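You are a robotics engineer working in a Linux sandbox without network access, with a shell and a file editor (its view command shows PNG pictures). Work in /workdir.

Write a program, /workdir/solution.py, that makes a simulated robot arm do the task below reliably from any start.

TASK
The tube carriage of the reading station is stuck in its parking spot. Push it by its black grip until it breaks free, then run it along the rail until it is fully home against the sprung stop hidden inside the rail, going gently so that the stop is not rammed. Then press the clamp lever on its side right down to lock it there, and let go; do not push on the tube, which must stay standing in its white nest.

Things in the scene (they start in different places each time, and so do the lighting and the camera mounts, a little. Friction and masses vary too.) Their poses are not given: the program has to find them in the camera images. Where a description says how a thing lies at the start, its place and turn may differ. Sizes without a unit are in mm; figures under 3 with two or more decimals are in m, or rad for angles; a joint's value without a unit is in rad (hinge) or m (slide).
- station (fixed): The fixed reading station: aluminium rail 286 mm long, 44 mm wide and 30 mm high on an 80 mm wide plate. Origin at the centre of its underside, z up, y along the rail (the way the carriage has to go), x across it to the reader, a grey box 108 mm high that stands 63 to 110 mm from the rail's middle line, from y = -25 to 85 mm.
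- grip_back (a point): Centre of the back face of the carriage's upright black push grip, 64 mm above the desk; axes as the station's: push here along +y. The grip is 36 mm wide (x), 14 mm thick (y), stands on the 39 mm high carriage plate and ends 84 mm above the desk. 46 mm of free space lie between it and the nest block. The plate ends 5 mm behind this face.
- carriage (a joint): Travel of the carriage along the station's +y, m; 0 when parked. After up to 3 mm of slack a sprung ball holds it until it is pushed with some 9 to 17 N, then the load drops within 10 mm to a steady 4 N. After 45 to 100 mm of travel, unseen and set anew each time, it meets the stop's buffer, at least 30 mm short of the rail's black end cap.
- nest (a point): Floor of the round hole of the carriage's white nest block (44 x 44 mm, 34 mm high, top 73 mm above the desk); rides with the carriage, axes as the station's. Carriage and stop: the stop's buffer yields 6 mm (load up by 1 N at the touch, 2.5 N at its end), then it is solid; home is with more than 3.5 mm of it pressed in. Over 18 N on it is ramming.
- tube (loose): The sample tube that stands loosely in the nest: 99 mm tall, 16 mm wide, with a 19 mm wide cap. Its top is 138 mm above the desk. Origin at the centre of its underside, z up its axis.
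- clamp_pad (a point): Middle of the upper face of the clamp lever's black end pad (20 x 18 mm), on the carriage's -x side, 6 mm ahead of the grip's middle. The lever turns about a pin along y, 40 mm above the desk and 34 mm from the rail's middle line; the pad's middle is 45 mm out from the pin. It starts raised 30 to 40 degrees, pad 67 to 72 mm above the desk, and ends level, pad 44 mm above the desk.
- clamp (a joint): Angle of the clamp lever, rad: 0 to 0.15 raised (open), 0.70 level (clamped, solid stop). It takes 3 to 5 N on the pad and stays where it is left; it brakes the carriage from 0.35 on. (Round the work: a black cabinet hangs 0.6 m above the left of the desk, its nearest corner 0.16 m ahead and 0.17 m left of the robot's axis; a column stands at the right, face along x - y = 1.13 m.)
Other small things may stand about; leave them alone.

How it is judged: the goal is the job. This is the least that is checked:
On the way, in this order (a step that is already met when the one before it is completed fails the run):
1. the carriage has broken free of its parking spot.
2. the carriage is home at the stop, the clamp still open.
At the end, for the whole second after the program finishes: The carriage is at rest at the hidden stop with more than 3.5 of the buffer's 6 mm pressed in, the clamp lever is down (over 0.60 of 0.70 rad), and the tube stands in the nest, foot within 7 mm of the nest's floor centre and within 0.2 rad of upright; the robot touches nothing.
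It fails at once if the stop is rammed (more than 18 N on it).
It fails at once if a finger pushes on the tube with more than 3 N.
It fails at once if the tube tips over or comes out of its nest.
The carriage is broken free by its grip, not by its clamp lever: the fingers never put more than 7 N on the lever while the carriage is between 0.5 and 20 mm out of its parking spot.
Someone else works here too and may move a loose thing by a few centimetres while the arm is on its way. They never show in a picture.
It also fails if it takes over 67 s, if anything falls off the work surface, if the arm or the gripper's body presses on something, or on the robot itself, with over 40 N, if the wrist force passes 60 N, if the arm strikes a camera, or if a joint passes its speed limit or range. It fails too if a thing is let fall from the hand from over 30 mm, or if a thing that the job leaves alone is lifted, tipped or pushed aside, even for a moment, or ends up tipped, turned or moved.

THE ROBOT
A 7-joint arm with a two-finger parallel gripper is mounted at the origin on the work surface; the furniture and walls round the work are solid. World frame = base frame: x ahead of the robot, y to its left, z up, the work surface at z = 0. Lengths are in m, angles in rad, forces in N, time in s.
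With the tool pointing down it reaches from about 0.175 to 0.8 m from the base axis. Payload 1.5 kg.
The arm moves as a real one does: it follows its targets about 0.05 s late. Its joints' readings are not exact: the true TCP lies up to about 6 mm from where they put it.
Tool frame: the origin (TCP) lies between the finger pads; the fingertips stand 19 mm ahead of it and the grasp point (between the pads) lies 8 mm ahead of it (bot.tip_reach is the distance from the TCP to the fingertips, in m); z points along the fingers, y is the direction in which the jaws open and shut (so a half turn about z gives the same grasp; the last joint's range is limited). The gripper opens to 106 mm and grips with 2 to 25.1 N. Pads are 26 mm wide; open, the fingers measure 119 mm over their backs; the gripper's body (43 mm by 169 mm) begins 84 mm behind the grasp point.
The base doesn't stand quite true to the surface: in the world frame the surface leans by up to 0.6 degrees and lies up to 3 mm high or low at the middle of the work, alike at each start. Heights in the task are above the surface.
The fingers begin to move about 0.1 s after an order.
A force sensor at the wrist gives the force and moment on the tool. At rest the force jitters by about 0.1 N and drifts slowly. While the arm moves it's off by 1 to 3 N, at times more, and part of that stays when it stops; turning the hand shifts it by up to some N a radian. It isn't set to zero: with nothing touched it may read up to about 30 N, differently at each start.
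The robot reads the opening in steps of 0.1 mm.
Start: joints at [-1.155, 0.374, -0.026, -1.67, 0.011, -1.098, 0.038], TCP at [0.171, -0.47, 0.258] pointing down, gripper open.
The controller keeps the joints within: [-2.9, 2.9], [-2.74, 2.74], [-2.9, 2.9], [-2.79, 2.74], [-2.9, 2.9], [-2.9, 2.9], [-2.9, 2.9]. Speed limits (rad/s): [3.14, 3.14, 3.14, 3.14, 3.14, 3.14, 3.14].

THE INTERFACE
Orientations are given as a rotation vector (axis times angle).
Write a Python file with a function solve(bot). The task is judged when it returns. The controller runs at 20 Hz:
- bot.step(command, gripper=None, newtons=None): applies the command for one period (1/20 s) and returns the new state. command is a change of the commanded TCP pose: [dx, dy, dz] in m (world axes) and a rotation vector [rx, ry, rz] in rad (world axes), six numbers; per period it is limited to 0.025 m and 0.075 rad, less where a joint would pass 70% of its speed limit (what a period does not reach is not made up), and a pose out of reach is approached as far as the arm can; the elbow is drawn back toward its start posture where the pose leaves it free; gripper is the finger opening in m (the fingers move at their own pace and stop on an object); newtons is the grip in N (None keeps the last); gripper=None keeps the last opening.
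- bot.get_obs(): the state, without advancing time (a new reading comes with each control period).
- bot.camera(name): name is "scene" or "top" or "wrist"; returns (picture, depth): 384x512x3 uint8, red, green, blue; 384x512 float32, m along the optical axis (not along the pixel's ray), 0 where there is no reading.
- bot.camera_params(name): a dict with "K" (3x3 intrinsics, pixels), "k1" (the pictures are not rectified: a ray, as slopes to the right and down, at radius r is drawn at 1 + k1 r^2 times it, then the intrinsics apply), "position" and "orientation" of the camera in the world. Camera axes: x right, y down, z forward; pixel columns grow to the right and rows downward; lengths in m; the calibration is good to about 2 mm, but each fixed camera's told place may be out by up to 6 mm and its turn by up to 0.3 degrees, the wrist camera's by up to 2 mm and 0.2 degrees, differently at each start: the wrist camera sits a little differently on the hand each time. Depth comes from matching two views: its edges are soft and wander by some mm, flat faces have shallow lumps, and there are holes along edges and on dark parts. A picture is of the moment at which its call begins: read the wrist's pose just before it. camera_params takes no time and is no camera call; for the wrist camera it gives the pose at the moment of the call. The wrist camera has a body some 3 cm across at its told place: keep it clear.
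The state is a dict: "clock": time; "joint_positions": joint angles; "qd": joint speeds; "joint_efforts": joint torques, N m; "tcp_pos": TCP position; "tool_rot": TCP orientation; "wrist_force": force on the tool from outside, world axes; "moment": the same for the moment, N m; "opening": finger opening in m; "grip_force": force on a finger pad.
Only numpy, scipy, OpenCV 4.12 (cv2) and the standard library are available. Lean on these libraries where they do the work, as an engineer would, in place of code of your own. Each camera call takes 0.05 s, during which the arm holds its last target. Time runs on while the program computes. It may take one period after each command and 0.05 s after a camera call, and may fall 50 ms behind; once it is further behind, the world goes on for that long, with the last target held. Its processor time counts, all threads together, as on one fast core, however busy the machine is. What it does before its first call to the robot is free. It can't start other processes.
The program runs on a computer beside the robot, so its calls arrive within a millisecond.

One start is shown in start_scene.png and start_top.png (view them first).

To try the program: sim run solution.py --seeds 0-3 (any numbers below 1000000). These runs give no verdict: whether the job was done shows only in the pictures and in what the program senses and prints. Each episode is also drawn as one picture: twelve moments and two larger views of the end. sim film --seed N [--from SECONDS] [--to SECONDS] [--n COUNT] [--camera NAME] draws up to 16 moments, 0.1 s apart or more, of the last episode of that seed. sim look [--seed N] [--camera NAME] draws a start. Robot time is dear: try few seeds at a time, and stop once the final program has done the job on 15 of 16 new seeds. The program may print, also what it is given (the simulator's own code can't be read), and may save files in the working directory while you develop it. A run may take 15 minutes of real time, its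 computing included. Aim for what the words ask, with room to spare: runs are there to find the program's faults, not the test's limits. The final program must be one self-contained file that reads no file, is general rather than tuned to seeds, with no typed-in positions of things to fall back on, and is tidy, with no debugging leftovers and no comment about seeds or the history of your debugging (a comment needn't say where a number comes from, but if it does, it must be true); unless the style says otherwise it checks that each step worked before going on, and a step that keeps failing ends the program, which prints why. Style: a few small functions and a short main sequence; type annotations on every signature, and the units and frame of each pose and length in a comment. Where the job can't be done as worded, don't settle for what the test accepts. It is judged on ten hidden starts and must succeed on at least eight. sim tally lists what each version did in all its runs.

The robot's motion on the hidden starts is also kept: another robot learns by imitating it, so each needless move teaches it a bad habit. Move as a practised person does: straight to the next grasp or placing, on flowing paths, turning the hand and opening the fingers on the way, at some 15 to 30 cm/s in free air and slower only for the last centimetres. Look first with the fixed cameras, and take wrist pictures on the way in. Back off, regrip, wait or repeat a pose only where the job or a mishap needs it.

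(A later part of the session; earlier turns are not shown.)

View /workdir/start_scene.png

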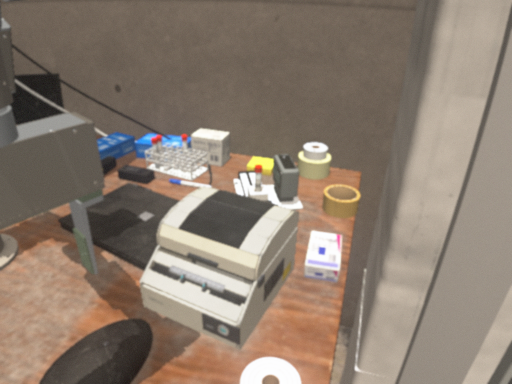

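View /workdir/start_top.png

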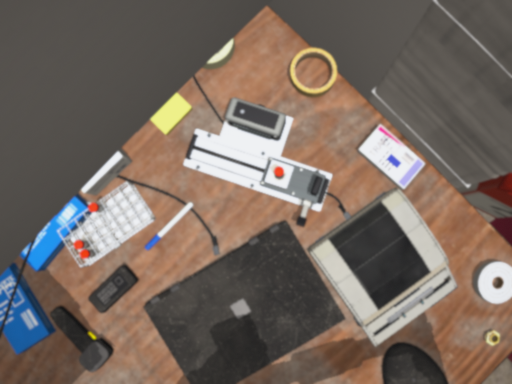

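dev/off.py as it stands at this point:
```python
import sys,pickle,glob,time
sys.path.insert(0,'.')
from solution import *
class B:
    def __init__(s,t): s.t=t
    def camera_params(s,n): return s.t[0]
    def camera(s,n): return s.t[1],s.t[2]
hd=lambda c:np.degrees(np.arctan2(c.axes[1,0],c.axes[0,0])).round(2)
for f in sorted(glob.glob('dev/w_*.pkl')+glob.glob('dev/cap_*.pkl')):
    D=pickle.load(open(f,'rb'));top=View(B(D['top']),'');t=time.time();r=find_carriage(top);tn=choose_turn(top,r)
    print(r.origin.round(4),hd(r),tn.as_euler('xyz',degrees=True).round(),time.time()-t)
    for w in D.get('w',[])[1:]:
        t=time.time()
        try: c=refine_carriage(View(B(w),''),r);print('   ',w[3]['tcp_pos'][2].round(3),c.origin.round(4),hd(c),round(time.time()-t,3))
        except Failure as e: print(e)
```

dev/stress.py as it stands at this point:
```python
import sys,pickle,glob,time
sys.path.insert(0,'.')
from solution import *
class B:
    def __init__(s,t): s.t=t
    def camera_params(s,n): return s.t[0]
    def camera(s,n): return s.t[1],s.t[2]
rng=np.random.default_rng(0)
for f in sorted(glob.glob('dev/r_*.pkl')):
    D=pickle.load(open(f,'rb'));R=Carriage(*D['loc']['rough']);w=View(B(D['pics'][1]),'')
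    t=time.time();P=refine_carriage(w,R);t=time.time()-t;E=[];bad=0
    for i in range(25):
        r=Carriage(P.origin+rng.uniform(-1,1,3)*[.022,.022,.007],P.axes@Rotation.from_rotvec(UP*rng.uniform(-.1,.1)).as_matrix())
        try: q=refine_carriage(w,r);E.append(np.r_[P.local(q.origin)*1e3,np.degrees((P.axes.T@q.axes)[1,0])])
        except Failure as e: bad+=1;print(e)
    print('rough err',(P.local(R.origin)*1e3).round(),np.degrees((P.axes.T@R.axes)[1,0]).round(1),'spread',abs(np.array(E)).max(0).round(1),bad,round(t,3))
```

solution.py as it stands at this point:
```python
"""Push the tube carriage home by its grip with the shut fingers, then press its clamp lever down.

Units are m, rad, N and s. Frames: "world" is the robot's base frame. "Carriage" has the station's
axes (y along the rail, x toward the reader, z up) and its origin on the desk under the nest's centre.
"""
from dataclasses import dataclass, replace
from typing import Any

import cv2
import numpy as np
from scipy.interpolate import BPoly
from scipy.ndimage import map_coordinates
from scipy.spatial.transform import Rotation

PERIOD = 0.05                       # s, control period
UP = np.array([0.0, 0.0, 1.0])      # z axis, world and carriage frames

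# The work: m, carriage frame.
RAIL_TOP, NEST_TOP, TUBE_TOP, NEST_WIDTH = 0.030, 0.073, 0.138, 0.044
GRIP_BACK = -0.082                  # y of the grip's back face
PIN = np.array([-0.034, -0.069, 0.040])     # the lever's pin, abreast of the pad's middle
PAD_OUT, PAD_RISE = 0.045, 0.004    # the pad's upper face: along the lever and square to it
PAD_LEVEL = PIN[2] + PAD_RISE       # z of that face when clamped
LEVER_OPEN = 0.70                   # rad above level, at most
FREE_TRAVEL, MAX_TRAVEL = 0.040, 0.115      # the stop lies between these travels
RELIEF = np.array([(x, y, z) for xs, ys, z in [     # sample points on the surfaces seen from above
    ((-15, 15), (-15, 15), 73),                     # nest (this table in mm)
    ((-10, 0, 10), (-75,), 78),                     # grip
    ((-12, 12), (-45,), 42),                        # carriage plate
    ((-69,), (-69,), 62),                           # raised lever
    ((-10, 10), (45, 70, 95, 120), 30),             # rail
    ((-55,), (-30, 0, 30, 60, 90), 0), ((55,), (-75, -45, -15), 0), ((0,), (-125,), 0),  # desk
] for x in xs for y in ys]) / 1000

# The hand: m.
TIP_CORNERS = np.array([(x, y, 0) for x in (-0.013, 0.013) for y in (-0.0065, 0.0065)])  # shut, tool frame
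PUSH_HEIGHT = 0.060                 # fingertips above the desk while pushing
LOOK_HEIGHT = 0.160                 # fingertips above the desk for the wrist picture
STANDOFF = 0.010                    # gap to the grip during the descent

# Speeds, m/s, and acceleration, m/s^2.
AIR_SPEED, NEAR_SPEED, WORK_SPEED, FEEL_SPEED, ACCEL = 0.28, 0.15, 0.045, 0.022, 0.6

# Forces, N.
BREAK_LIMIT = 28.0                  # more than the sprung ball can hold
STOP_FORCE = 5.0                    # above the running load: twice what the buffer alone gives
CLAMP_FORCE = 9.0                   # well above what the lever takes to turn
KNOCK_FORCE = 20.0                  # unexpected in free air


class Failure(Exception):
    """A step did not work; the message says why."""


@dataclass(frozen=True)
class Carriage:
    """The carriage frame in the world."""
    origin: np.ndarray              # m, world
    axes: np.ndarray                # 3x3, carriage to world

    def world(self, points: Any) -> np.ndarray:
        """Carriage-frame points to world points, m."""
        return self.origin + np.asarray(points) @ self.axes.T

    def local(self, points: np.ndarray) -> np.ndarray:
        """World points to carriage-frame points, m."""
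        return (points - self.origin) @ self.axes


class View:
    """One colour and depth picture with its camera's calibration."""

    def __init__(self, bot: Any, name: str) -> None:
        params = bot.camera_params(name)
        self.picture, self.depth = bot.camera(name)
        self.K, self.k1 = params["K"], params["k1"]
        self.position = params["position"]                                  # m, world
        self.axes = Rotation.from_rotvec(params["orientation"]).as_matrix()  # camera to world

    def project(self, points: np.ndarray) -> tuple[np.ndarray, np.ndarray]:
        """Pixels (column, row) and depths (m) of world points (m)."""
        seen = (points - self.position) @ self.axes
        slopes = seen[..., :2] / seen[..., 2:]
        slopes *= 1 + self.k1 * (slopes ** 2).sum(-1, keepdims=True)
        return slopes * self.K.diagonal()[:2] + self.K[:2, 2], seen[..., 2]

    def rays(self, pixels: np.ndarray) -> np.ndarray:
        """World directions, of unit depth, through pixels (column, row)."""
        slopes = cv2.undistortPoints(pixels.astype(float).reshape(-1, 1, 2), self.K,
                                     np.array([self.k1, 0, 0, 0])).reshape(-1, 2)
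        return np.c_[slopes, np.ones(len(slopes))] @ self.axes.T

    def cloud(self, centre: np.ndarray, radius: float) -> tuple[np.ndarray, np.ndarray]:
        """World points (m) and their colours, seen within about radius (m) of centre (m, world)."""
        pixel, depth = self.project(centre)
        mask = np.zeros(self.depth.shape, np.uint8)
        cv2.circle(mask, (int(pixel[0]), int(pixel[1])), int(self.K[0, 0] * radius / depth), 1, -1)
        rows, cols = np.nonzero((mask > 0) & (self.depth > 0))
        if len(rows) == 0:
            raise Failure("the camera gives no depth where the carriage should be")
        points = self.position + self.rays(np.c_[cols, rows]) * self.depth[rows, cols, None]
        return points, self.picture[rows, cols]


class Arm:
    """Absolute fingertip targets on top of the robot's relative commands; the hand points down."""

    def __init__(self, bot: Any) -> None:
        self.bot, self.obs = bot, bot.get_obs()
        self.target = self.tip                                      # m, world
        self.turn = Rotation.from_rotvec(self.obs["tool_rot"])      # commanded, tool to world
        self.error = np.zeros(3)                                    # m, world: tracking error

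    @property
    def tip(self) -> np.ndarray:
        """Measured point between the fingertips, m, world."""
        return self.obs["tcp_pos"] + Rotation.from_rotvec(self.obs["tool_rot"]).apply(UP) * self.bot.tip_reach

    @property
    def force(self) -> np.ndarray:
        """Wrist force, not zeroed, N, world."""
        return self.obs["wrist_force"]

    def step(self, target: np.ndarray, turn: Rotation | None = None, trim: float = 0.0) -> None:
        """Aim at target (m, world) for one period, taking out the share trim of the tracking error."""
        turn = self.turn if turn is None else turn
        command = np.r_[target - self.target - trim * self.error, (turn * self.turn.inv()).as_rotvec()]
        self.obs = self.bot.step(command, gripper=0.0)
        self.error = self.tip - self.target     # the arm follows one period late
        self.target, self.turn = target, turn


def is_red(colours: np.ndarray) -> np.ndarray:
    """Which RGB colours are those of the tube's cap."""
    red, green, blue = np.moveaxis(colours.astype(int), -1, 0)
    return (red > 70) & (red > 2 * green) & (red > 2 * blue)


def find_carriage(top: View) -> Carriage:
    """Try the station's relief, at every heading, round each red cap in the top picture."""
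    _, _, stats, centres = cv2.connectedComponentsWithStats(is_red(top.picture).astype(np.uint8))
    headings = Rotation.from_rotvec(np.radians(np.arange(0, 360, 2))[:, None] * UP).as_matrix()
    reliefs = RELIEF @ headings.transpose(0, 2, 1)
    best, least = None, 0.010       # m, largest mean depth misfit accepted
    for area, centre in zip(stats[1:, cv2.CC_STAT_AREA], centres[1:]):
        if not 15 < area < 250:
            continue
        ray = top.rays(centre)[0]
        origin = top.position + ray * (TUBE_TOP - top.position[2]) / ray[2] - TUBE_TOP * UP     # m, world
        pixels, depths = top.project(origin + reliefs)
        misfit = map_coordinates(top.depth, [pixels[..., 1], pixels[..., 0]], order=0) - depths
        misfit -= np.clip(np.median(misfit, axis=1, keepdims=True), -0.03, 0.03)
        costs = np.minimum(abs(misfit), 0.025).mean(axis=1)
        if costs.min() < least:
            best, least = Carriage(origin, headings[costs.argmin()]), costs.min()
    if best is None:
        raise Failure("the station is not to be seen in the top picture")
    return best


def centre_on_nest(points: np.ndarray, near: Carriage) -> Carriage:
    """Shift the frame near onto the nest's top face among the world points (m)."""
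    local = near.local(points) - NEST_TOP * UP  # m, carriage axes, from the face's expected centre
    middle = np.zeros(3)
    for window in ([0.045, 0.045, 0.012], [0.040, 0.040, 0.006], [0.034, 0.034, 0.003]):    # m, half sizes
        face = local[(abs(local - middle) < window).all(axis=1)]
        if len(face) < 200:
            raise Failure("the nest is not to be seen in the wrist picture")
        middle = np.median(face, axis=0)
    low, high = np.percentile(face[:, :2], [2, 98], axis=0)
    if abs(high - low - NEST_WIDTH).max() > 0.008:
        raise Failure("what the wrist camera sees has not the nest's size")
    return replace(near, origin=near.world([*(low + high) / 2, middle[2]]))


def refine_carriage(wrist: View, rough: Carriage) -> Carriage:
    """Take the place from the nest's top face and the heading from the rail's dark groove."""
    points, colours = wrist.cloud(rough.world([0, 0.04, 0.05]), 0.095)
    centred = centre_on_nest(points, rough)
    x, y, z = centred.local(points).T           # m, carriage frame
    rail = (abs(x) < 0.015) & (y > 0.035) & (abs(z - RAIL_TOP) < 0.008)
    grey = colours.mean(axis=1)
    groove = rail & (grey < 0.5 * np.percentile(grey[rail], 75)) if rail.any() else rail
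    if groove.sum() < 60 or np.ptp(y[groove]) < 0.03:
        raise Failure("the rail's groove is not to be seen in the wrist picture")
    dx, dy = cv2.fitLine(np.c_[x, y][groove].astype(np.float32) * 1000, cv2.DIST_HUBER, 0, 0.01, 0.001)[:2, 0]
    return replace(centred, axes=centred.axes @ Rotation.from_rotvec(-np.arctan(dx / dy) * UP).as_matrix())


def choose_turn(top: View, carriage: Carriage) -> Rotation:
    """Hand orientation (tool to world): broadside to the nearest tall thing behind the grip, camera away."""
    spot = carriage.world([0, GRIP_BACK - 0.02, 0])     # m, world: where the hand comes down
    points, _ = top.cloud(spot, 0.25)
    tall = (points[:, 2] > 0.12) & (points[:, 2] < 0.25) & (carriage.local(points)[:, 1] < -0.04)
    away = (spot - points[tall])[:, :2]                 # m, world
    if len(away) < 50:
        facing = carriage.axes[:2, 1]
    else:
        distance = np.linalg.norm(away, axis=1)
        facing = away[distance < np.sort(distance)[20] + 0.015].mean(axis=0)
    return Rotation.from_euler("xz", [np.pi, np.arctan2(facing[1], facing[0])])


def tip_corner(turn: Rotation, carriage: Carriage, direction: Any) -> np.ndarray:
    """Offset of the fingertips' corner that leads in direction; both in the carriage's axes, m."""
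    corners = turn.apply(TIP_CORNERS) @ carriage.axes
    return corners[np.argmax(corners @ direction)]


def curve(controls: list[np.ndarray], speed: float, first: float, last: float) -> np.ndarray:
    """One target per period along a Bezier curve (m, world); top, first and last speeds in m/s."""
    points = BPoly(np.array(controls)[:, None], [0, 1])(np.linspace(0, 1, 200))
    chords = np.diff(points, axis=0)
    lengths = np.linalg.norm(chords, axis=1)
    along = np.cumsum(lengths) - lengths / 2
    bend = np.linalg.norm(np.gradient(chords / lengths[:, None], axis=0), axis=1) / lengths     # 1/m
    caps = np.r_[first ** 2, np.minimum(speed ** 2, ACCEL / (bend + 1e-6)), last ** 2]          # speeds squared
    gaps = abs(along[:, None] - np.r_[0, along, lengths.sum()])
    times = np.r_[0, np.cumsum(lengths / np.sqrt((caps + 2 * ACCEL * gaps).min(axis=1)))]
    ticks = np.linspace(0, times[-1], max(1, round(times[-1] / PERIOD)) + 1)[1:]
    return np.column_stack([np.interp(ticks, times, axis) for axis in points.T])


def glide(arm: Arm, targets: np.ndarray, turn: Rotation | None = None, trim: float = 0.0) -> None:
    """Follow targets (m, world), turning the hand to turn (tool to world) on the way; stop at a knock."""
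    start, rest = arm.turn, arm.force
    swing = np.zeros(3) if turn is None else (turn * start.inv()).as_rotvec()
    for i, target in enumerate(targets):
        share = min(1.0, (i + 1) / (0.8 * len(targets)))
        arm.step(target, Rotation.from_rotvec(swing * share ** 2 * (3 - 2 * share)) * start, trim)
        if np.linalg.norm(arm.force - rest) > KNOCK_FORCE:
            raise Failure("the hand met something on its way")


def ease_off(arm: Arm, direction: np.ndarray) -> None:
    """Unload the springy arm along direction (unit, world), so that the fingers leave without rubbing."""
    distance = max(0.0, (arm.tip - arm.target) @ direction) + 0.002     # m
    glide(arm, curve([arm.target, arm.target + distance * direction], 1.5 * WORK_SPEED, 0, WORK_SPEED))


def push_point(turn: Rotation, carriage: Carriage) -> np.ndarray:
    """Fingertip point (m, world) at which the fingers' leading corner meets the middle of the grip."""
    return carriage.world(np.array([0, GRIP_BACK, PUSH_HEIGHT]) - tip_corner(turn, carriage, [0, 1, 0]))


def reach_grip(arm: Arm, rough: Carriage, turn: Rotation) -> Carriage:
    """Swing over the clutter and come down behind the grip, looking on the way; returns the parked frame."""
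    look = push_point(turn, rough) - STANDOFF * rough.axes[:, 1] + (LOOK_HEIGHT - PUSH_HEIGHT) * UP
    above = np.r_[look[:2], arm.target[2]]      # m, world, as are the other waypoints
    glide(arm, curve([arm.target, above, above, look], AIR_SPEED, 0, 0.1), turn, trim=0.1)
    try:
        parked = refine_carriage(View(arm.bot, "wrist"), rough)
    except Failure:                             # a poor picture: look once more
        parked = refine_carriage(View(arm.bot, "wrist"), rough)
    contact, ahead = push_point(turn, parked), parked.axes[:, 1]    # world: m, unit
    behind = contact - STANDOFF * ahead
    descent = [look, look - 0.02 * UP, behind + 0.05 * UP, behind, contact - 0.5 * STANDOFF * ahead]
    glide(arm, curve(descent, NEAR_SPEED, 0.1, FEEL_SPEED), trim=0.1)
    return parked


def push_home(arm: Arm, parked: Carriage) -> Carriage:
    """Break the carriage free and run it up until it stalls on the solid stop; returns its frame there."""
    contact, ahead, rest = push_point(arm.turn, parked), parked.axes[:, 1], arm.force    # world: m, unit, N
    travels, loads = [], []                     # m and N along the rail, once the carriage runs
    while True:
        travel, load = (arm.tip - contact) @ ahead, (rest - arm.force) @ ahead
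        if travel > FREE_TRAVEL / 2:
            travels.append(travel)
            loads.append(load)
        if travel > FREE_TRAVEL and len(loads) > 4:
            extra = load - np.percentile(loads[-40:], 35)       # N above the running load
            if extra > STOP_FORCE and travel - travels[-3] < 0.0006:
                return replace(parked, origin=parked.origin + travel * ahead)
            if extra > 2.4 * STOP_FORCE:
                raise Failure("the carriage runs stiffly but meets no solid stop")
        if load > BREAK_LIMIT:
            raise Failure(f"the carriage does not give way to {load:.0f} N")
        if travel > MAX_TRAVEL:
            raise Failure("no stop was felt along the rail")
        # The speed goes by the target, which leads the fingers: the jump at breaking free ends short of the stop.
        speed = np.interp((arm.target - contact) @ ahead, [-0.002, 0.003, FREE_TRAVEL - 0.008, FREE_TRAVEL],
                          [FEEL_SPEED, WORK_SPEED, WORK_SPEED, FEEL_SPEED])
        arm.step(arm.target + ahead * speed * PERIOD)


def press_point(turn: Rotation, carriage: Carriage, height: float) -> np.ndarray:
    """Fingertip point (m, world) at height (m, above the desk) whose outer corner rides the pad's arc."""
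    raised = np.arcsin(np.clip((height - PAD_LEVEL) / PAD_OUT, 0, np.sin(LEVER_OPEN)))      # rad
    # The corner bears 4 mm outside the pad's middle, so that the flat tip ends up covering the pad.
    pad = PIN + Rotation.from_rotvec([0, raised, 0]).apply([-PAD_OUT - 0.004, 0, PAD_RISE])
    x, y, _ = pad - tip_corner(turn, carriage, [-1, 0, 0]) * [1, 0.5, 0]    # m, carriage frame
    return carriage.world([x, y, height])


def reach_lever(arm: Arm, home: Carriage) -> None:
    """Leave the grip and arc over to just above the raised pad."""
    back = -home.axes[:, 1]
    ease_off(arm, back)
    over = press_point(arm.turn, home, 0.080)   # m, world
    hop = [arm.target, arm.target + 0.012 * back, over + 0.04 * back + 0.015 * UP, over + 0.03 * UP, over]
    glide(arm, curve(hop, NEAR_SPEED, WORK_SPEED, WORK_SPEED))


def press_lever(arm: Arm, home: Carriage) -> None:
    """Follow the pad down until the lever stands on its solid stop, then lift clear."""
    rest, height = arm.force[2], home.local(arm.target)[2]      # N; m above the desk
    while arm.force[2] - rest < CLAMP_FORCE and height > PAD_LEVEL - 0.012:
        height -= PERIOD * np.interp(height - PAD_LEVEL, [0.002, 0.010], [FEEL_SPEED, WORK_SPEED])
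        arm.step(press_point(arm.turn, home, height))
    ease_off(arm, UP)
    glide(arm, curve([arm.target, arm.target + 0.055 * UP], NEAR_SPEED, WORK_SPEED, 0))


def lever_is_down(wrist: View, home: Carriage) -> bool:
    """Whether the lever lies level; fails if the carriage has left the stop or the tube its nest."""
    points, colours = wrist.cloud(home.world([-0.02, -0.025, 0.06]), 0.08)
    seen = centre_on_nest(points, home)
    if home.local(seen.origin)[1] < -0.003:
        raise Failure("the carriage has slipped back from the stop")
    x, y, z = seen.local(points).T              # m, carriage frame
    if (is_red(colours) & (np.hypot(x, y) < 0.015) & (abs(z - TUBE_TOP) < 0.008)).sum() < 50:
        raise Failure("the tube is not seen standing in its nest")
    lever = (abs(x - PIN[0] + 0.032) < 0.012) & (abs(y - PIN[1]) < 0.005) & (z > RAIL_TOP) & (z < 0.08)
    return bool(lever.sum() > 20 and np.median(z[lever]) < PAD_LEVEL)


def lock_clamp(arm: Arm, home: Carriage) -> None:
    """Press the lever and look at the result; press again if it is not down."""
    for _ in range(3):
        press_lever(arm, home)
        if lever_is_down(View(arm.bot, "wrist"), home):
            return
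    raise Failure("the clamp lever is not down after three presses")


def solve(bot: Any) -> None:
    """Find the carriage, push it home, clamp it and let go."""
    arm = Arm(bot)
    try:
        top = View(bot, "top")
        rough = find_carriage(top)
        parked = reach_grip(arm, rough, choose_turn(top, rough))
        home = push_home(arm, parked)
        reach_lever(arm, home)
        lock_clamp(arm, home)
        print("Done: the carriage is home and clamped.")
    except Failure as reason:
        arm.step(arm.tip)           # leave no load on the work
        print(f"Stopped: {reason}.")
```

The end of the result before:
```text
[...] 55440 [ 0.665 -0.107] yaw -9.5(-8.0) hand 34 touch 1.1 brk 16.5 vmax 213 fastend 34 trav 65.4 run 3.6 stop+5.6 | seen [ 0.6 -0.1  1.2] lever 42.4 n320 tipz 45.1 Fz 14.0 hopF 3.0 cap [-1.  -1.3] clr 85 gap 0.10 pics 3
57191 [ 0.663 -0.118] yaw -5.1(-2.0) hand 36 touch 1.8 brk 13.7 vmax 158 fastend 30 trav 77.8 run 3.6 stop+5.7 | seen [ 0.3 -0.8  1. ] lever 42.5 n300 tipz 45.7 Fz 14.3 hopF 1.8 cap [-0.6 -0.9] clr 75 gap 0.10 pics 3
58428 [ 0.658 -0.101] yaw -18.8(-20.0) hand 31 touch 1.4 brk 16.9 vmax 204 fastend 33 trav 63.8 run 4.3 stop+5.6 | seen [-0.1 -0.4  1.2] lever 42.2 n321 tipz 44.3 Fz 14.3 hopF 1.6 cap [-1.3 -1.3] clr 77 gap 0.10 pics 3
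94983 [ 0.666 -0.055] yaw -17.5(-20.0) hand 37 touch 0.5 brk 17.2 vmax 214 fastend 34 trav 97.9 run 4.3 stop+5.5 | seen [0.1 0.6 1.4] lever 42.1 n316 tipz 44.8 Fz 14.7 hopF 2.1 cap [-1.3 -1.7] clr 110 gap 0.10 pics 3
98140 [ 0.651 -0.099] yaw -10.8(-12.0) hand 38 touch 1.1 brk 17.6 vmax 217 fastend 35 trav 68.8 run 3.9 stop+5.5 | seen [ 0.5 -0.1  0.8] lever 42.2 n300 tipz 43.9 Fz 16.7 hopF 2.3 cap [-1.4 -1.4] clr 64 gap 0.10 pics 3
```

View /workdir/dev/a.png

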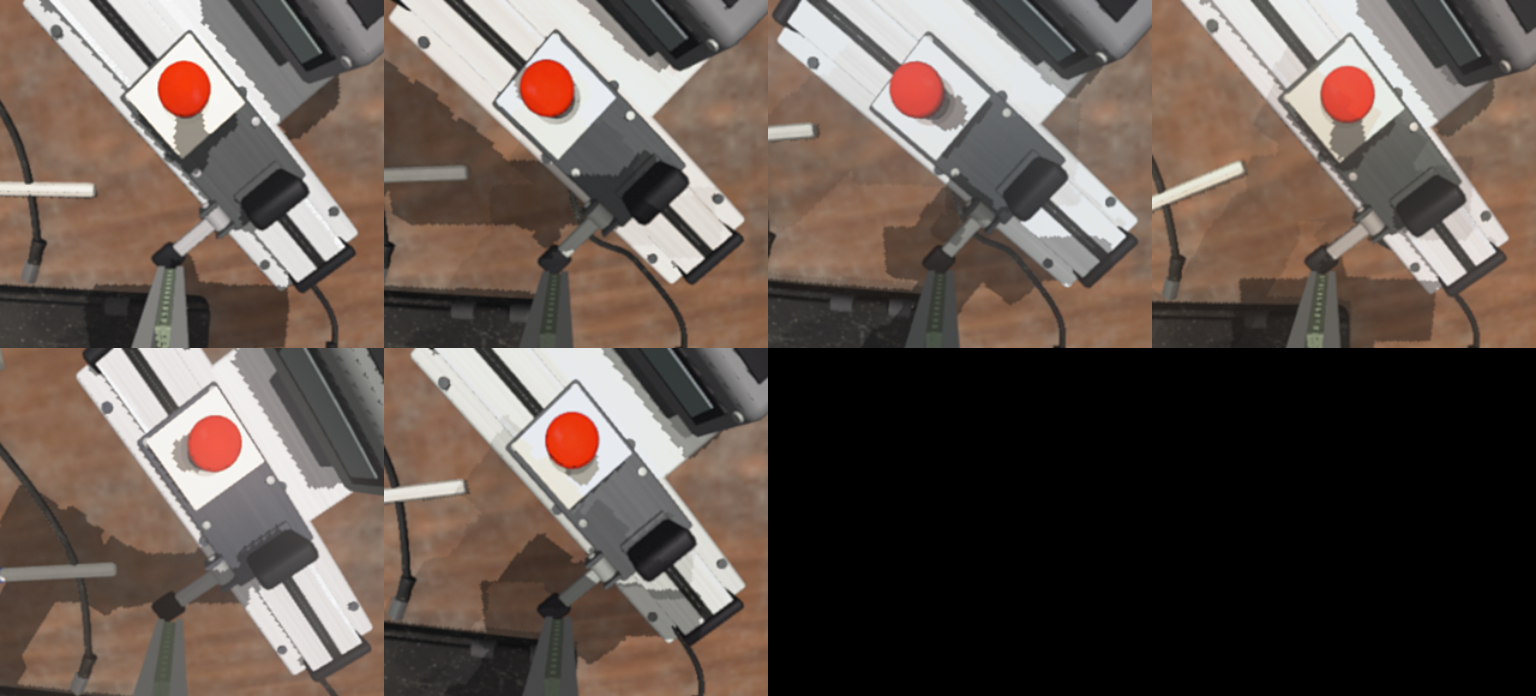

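```bash
cd /workdir; for s in $(seq 200 219); do sim look --seed $s --camera top >/dev/null; done; cat > dev/mar.py <<'E'
import sys,pickle,glob
sys.path.insert(0,'.')
from solution import *
class B:
    def __init__(s,t): s.t=t
    def camera_params(s,n): return s.t[0]
    def camera(s,n): return s.t[1],s.t[2]
for f in sorted(glob.glob('dev/r_*.pkl')):
    D=pickle.load(open(f,'rb'));R=Carriage(*D['loc']['rough']);P=Carriage(*D['loc']['parked']);t=View(B(D['pics'][0]),'');w=View(B(D['pics'][1]),'')
    u,v=t.project(R.world([0,0,.138]))[0].round().astype(int)
    px,d=t.project(R.world(RELIEF));m=map_coordinates(t.depth,[px[:,1],px[:,0]],order=0)-d;m-=np.median(m)
    pts,c=w.cloud(R.world([0,.04,.05]),.095);x,y,z=P.local(pts).T;rail=(abs(x)<.015)&(y>.035)&(abs(z-.03)<.008);g=c.mean(1);gr=rail&(abs(x)<.002)
    print(t.picture[v,u],is_red(t.picture[v-9:v+9,u-9:u+9]).sum(),'cost %.4f'%np.minimum(abs(m),.025).mean(),'groove %.2f n%d len %.3f'%(np.median(g[gr])/np.percentile(g[rail],75),gr.sum(),np.ptp(y[gr])))
for f in sorted(glob.glob('pics/look_*.png')):
    im=cv2.imread(f)[100:220,220:340,::-1];n,_,st,c=cv2.connectedComponentsWithStats(is_red(im).astype('u1'));print(st[1:,4],[im[int(b),int(a)].tolist() for a,b in c[1:]],end='; ')
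E
python3 dev/mar.py
```

```text
[247  68  28] 65 cost 0.0033 groove 0.17 n394 len 0.093
[246  86  64] 55 cost 0.0040 groove 0.17 n333 len 0.076
[245  70  28] 63 cost 0.0052 groove 0.17 n359 len 0.078
[245  65  29] 62 cost 0.0042 groove 0.21 n289 len 0.064
[246  95  74] 48 cost 0.0035 groove 0.20 n468 len 0.108
[247  74  32] 61 cost 0.0039 groove 0.17 n459 len 0.112
[244  69  29] 65 cost 0.0050 groove 0.37 n505 len 0.124
[246 108  92] 47 cost 0.0032 groove 0.36 n347 len 0.079
[241  59  26] 65 cost 0.0046 groove 0.22 n295 len 0.066
[247  79  35] 62 cost 0.0048 groove 0.19 n451 len 0.103
[64] [[245, 80, 35]]; [59] [[247, 71, 17]]; [58] [[246, 67, 25]]; [61] [[213, 51, 28]]; [48] [[246, 97, 71]]; [61] [[242, 58, 21]]; [57] [[247, 70, 22]]; [59] [[243, 81, 61]]; [61] [[241, 63, 19]]; [52] [[246, 67, 28]]; [57] [[244, 87, 65]]; [64] [[243, 76, 32]]; [50] [[246, 104, 89]]; [56] [[246, 108, 95]]; [61] [[246, 63, 19]]; [59] [[246, 68, 25]]; [59] [[247, 65, 18]]; [61] [[243, 64, 26]]; [] []; [51] [[241, 95, 78]]; [65] [[247, 79, 36]]; [64] [[245, 80, 32]]; [64] [[242, 69, 28]]; [62] [[245, 74, 31]]; [59] [[245, 78, 36]]; [65] [[246, 66, 21]];
```

```bash
cd /workdir; python3 - <<'E'
s=open('solution.py').read()
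s=s.replace('''    """Which RGB colours are those of the tube's cap."""''','''    """Which RGB colours have the red hue of the tube's cap, however pale the light makes it."""''')
s=s.replace("return (red > 70) & (red > 2 * green) & (red > 2 * blue)","return (red - green > 55) & (red > 1.4 * green) & (abs(green - blue) < 0.33 * (red - green))")
open('solution.py','w').write(s)
E
python3 dev/mar.py; python3 - <<'E'
import sys,glob;sys.path.insert(0,'.')
from solution import *
fs=sorted(glob.glob('pics/look_*.png'));print(fs[18])
o=[]
for f in (fs[18],fs[4],fs[7]):
    im=cv2.imread(f);m=is_red(im[...,::-1]);o.append(np.vstack([im,np.dstack([m*255]*3).astype('u1')]))
cv2.imwrite('dev/b.png',np.hstack(o))
for f in fs:
    st=cv2.connectedComponentsWithStats(is_red(cv2.imread(f)[...,::-1]).astype('u1'))[2][1:,4];print(((st>15)&(st<250)).sum(),end=' ')
E
python3 dev/off.py | grep -v '^ '
```

View /workdir/dev/b.png

```text
[247  68  28] 80 cost 0.0033 groove 0.17 n394 len 0.093
[246  86  64] 77 cost 0.0040 groove 0.17 n333 len 0.076
[245  70  28] 78 cost 0.0052 groove 0.17 n359 len 0.078
[245  65  29] 79 cost 0.0042 groove 0.21 n289 len 0.064
[246  95  74] 68 cost 0.0035 groove 0.20 n468 len 0.108
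[247  74  32] 78 cost 0.0039 groove 0.17 n459 len 0.112
[244  69  29] 81 cost 0.0050 groove 0.37 n505 len 0.124
[246 108  92] 73 cost 0.0032 groove 0.36 n347 len 0.079
[241  59  26] 76 cost 0.0046 groove 0.22 n295 len 0.066
[247  79  35] 76 cost 0.0048 groove 0.19 n451 len 0.103
[80] [[245, 80, 35]]; [77] [[247, 71, 18]]; [80] [[246, 67, 25]]; [83] [[213, 51, 28]]; [71] [[246, 97, 71]]; [74] [[243, 59, 20]]; [75] [[247, 70, 22]]; [77] [[244, 82, 61]]; [77] [[241, 64, 22]]; [74] [[246, 68, 28]]; [79] [[244, 87, 65]]; [77] [[243, 76, 32]]; [76] [[246, 104, 89]]; [82] [[246, 106, 94]]; [77] [[246, 63, 15]]; [74] [[246, 68, 25]]; [73] [[247, 66, 21]]; [75] [[243, 64, 26]]; [62] [[246, 147, 138]]; [75] [[241, 95, 78]]; [81] [[247, 79, 36]]; [82] [[245, 79, 31]]; [79] [[242, 69, 28]]; [81] [[245, 74, 31]]; [79] [[245, 78, 36]]; [80] [[246, 66, 21]]; pics/look_26.png
5 4 3 5 7 4 3 4 7 3 5 3 4 3 4 5 8 5 2 6 5 3 4 5 5 6 [ 0.6426 -0.0602 -0.    ] 0.0 [180.   0.  36.] 0.08870363235473633
[ 0.6489 -0.114  -0.    ] -12.0 [180.   0.  33.] 0.10431933403015137
[ 0.6412 -0.1371 -0.    ] -16.0 [180.   0.  34.] 0.053734540939331055
[ 0.6399 -0.1148 -0.    ] -16.0 [180.   0.  34.] 0.06924986839294434
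[ 0.6412 -0.1371 -0.    ] -18.0 [180.   0.  34.] 0.05387067794799805
[ 0.6586 -0.095   0.    ] -16.0 [180.   0.  38.] 0.08003044128417969
```

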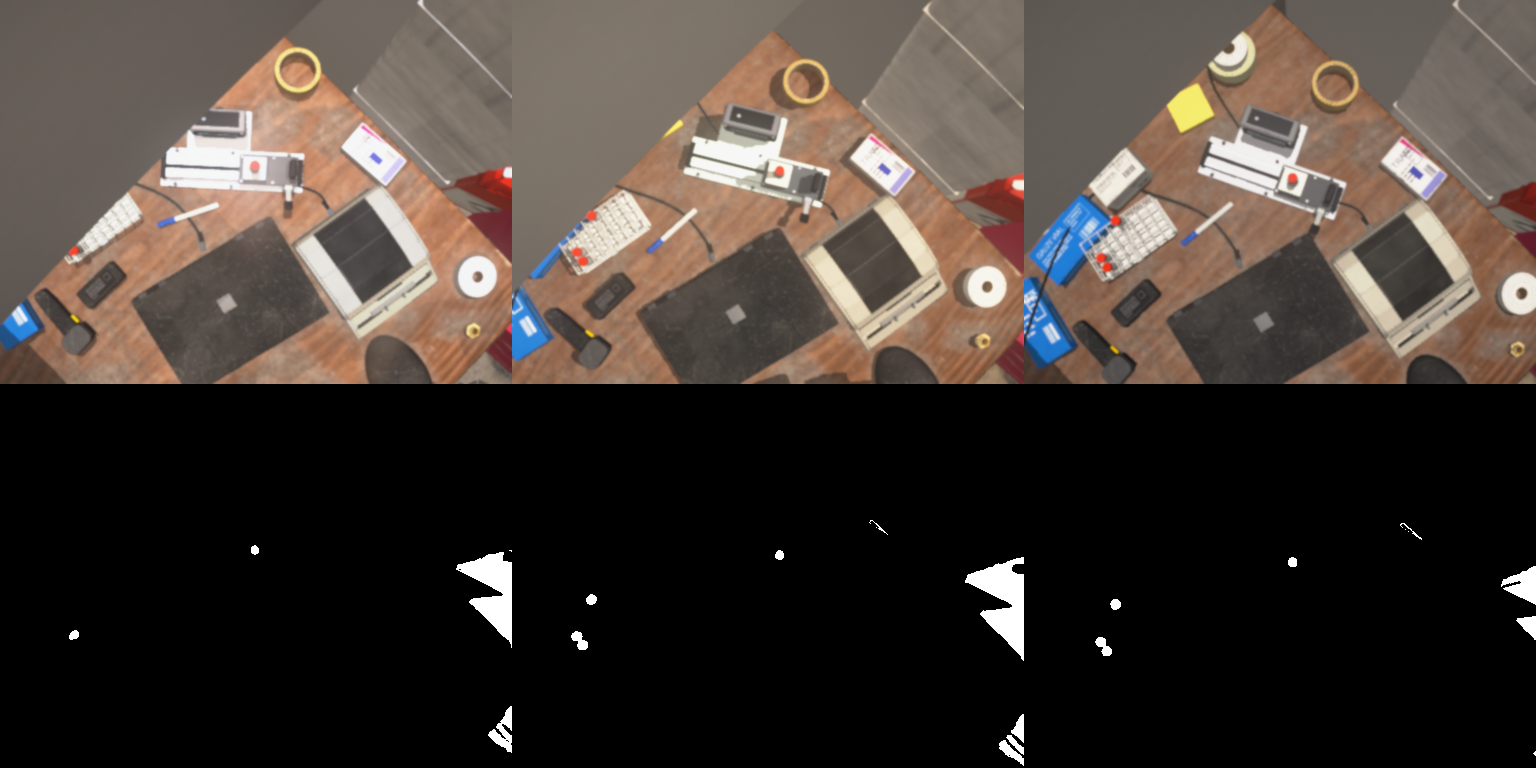

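```bash
cd /workdir; python3 - <<'E'
s=open('solution.py').read()
s=s.replace("red > 1.4 * green","red > 1.3 * green")
s=s.replace("""    groove = rail & (grey < 0.5 * np.percentile(grey[rail], 75)) if rail.any() else rail
""","""    dark, light = np.percentile(grey[rail], [8, 75]) if rail.any() else (0, 0)
    groove = rail & (grey < dark + 0.3 * (light - dark))
""")
open('solution.py','w').write(s)
E
python3 dev/stress.py; cat solution.py dev/wrap.py > dev/t.py; for s in 219 2; do sim run dev/t.py --seeds $s | grep -v pkl; done; python3 dev/sum.py 2
```

```text
rough err [-2.  7. -2.] 0.1 spread [0.7 0.3 0.  0.4] 0 0.045
rough err [-4.  5. -2.] 1.0 spread [1.  0.6 0.  0.1] 0 0.066
rough err [-8.  5. -6.] -1.2 spread [0.6 0.9 0.  0.1] 0 0.028
rough err [-13.   1.  -3.] -1.2 spread [0.5 0.4 0.  0. ] 0 0.044
rough err [-1.  7. -2.] 2.5 spread [0.9 0.5 0.  0.7] 0 0.031
rough err [-5.  4. -3.] 1.5 spread [0.9 0.5 0.  0.7] 0 0.039
rough err [-6. 16. -2.] 3.0 spread [1.  0.6 0.  0.6] 0 0.031
rough err [-5. -5. -4.] -1.2 spread [0.4 0.6 0.  0. ] 0 0.035
rough err [-12.   0.  -3.] -2.6 spread [0.5 0.9 0.  0.1] 0 0.026
rough err [-5. 13. -4.] -1.1 spread [0.6 0.2 0.  0.5] 0 0.047
seed 219: ran (10.15 s)
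  peaks (forces smoothed over 0.04 s; joint_speed as a share of its limit): {'wrist_N': 13.74, 'joint_speed': 0.24}
  printed:
    Done: the carriage is home and clamped.
seed 219 drawn, picture: /workdir/pics/film_17_219.png
1 run
seed 2: ran (11.1 s)
  peaks (forces smoothed over 0.04 s; joint_speed as a share of its limit): {'wrist_N': 14.38, 'joint_speed': 0.26}
  printed:
    Done: the carriage is home and clamped.
seed 2 drawn, picture: /workdir/pics/film_18_2.png
1 run
86475 [ 0.637 -0.096] yaw -3.0(-2.0) hand 36 touch 0.8 brk 11.5 vmax 143 fastend 24 trav 66.7 run 3.3 stop+5.3 | seen [-0.2 -0.2  0.8] lever 42.5 n330 tipz 44.0 Fz 14.9 hopF 3.1 cap [-0.9  0.1] clr 76 gap 0.10 pics 3
58357 [ 0.641 -0.144] yaw -18.4(-20.0) hand 34 touch 1.6 brk 12.0 vmax 157 fastend 30 trav 89.8 run 3.5 stop+5.3 | seen [-0.1 -0.5  1.4] lever 42.1 n327 tipz 45.9 Fz 14.3 hopF 1.9 cap [-1.5 -0.2] clr 30 gap 0.10 pics 3
```

```bash
cd /workdir; sim run solution.py --seeds 300-307 | grep -v printed:
```

```text
seed 300: ran (10.9 s)
  peaks (forces smoothed over 0.04 s; joint_speed as a share of its limit): {'wrist_N': 14.72, 'joint_speed': 0.26}
    Done: the carriage is home and clamped.
seed 301: ran (11.05 s)
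  peaks (forces smoothed over 0.04 s; joint_speed as a share of its limit): {'wrist_N': 13.72, 'joint_speed': 0.23}
    Done: the carriage is home and clamped.
seed 302: ran (11.9 s)
  peaks (forces smoothed over 0.04 s; joint_speed as a share of its limit): {'wrist_N': 17.95, 'joint_speed': 0.23}
    Done: the carriage is home and clamped.
seed 303: ran (10.1 s)
  peaks (forces smoothed over 0.04 s; joint_speed as a share of its limit): {'wrist_N': 15.67, 'joint_speed': 0.25}
    Done: the carriage is home and clamped.
seed 304: ran (9.65 s)
  peaks (forces smoothed over 0.04 s; joint_speed as a share of its limit): {'wrist_N': 14.26, 'joint_speed': 0.22}
    Done: the carriage is home and clamped.
seed 305: ran (11.45 s)
  peaks (forces smoothed over 0.04 s; joint_speed as a share of its limit): {'wrist_N': 19.92, 'joint_speed': 0.24}
    Done: the carriage is home and clamped.
seed 306: ran (10.9 s)
  peaks (forces smoothed over 0.04 s; joint_speed as a share of its limit): {'wrist_N': 19.68, 'joint_speed': 0.24}
    Done: the carriage is home and clamped.
seed 307: ran (9.6 s)
  peaks (forces smoothed over 0.04 s; joint_speed as a share of its limit): {'wrist_N': 16.97, 'joint_speed': 0.23}
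    Done: the carriage is home and clamped.
seed 300 drawn, picture: /workdir/pics/film_26_300.png
seed 301 drawn, picture: /workdir/pics/film_26_301.png
seed 302 drawn, picture: /workdir/pics/film_26_302.png
seed 303 drawn, picture: /workdir/pics/film_26_303.png
seed 304 drawn, picture: /workdir/pics/film_26_304.png
seed 305 drawn, picture: /workdir/pics/film_26_305.png
seed 306 drawn, picture: /workdir/pics/film_26_306.png
seed 307 drawn, picture: /workdir/pics/film_26_307.png
8 run
```

```bash
cd /workdir; sim run solution.py --seeds 308-315 | grep -v -e printed: -e drawn; python3 - <<'E'
import cv2,glob,numpy as np
o=[cv2.resize(cv2.imread(glob.glob(f'pics/film_*_{s}.png')[0])[675:1035,100:520],(385,330)) for s in range(300,316)]
cv2.imwrite('dev/a.png',np.vstack([np.hstack(o[i:i+4]) for i in range(0,16,4)]))
E
sim tally; sim film --seed 307 --camera wrist --from 2 --to 8.6 --n 16
```

View /workdir/dev/a.png

```text
seed 308: ran (10.65 s)
  peaks (forces smoothed over 0.04 s; joint_speed as a share of its limit): {'wrist_N': 18.41, 'joint_speed': 0.25}
    Done: the carriage is home and clamped.
seed 309: ran (10.1 s)
  peaks (forces smoothed over 0.04 s; joint_speed as a share of its limit): {'wrist_N': 17.05, 'joint_speed': 0.23}
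    Done: the carriage is home and clamped.
seed 310: ran (9.55 s)
  peaks (forces smoothed over 0.04 s; joint_speed as a share of its limit): {'wrist_N': 15.88, 'joint_speed': 0.23}
    Done: the carriage is home and clamped.
seed 311: ran (9.75 s)
  peaks (forces smoothed over 0.04 s; joint_speed as a share of its limit): {'wrist_N': 19.33, 'joint_speed': 0.23}
    Done: the carriage is home and clamped.
seed 312: ran (11.95 s)
  peaks (forces smoothed over 0.04 s; joint_speed as a share of its limit): {'wrist_N': 12.97, 'joint_speed': 0.27}
    Done: the carriage is home and clamped.
seed 313: ran (10.95 s)
  peaks (forces smoothed over 0.04 s; joint_speed as a share of its limit): {'wrist_N': 13.79, 'joint_speed': 0.25}
    Done: the carriage is home and clamped.
seed 314: ran (11.0 s)
  peaks (forces smoothed over 0.04 s; joint_speed as a share of its limit): {'wrist_N': 15.18, 'joint_speed': 0.22}
    Done: the carriage is home and clamped.
seed 315: ran (10.1 s)
  peaks (forces smoothed over 0.04 s; joint_speed as a share of its limit): {'wrist_N': 14.13, 'joint_speed': 0.25}
    Done: the carriage is home and clamped.
8 run
version 1, dev/cap.py: 4 runs, on seeds 0-3; peak wrist force 0 N, highest fall 0 mm, largest shift of a thing to be left alone 0 mm
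version 2, dev/cap2.py: 2 runs, on seeds 2,7; peak wrist force 4 N, highest fall 0 mm, largest shift of a thing to be left alone 0 mm
version 3, dev/t.py: 1 runs, on seeds 2; peak wrist force 13 N, highest fall 0 mm, largest shift of a thing to be left alone 0 mm
version 4, dev/t.py: 3 runs, on seeds 10-12; peak wrist force 16 N, highest fall 0 mm, largest shift of a thing to be left alone 0 mm
version 5, dev/t.py: 6 runs, on seeds 100-105; peak wrist force 20 N, highest fall 0 mm, largest shift of a thing to be left alone 0 mm
version 6, dev/t.py: 2 runs, on seeds 2,219; peak wrist force 14 N, highest fall 0 mm, largest shift of a thing to be left alone 0 mm
version 7, solution.py as it stands: 16 runs, on seeds 300-315; peak wrist force 20 N, highest fall 0 mm, largest shift of a thing to be left alone 0 mm
picture: /workdir/pics/part_0_307.png
```

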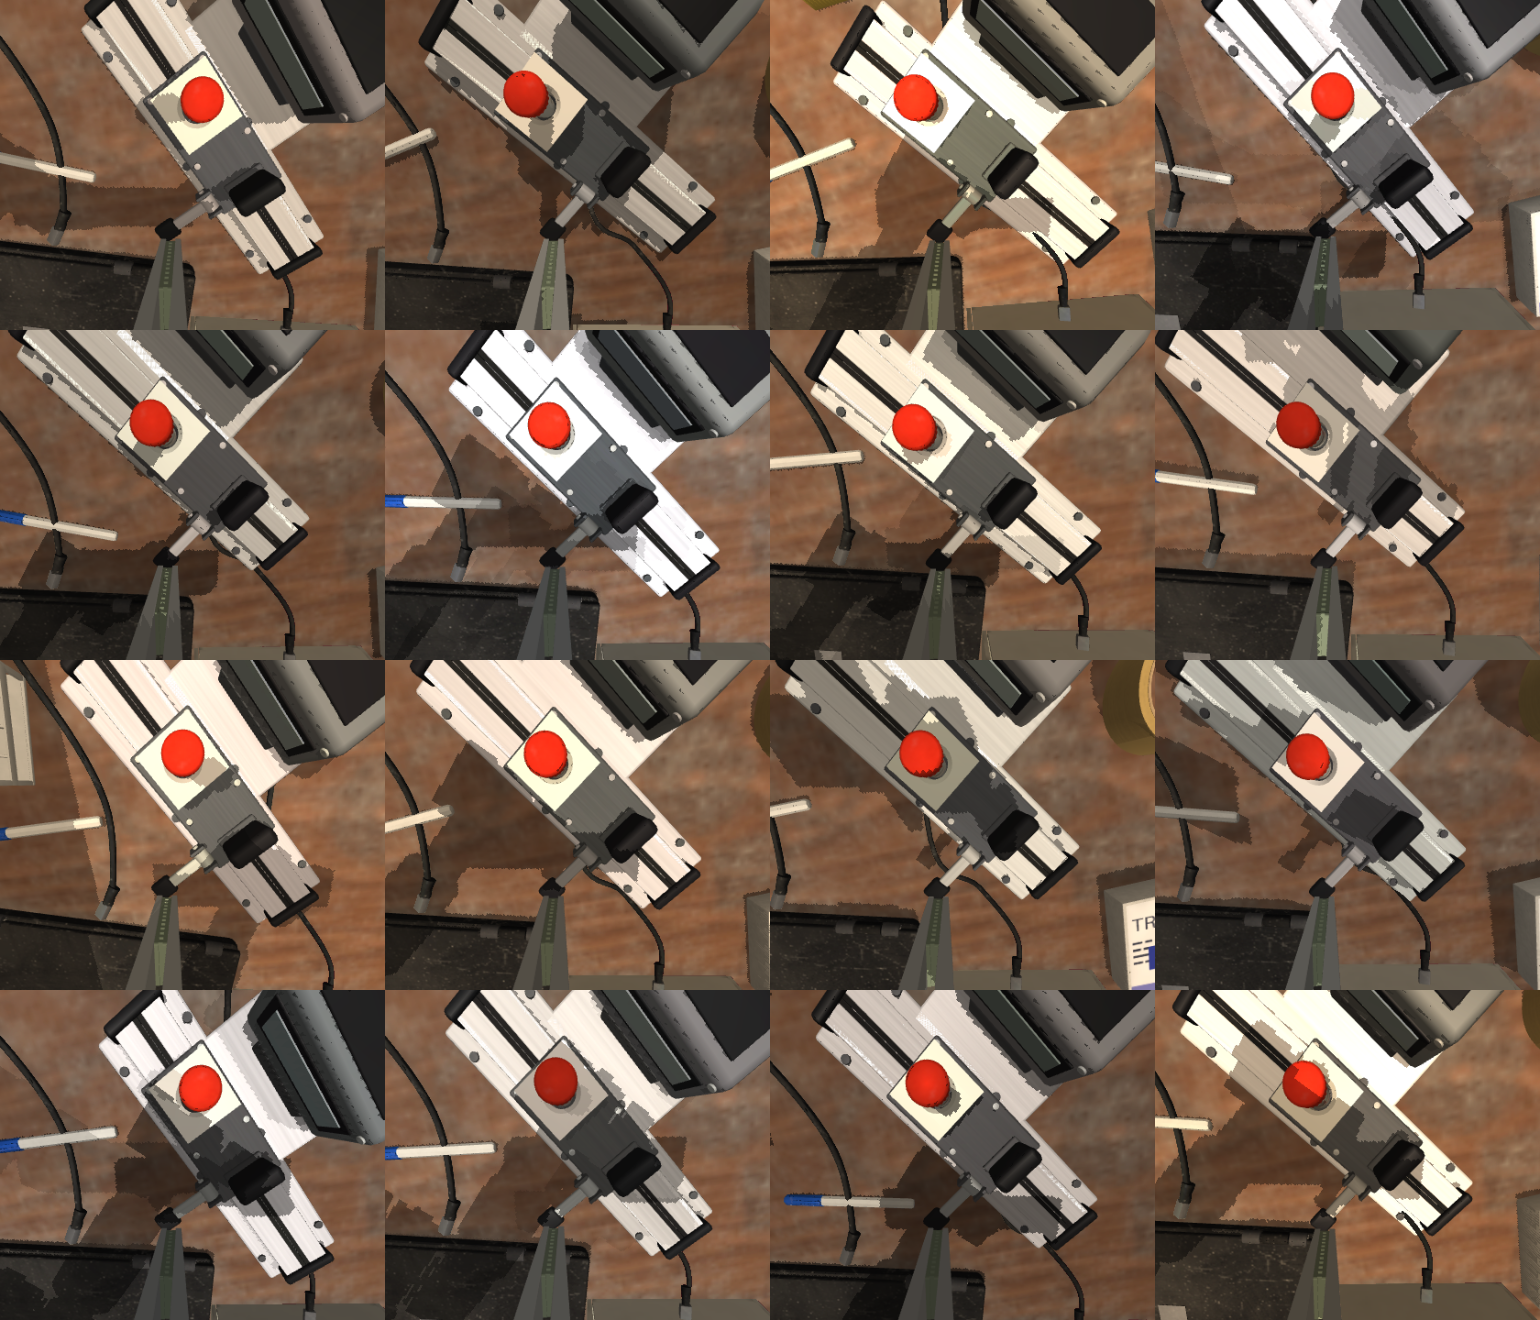

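View /workdir/pics/part_0_307.png

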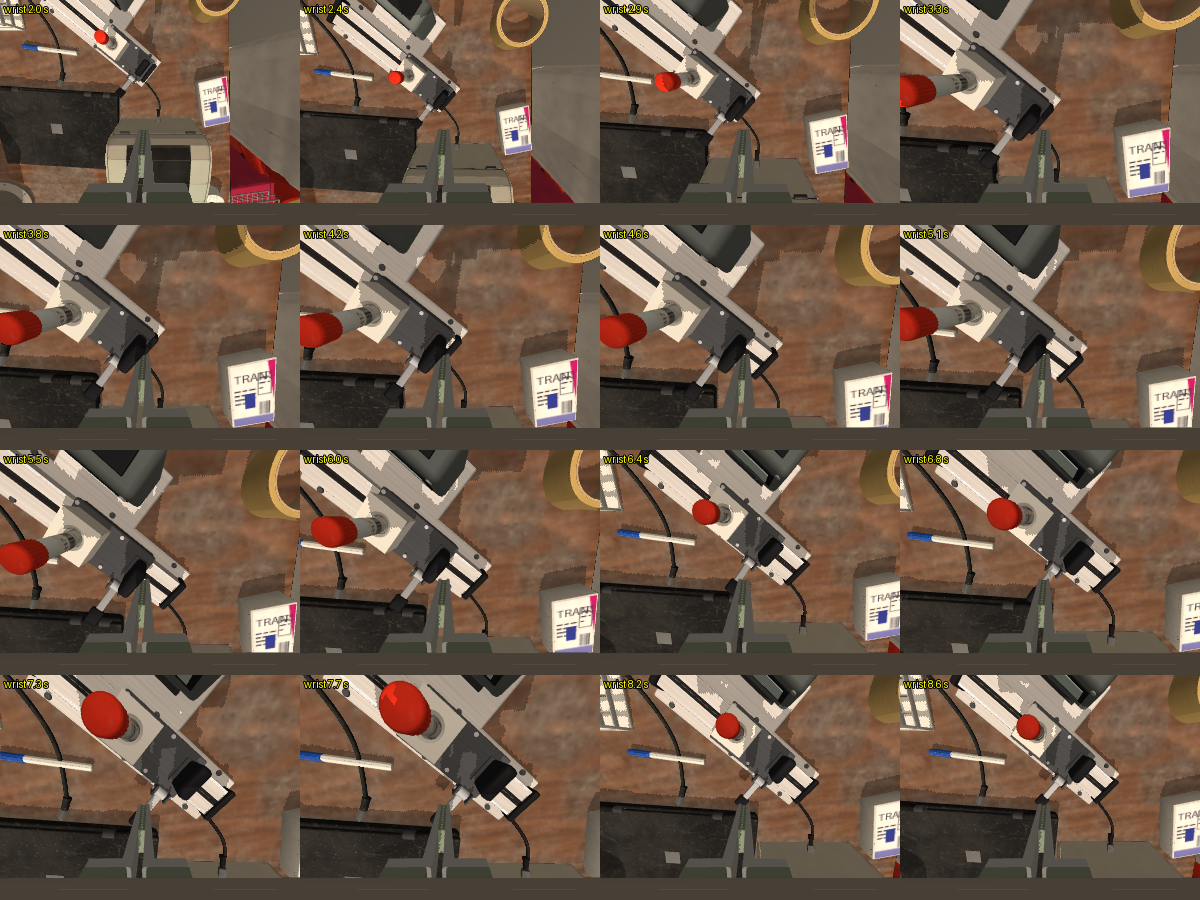

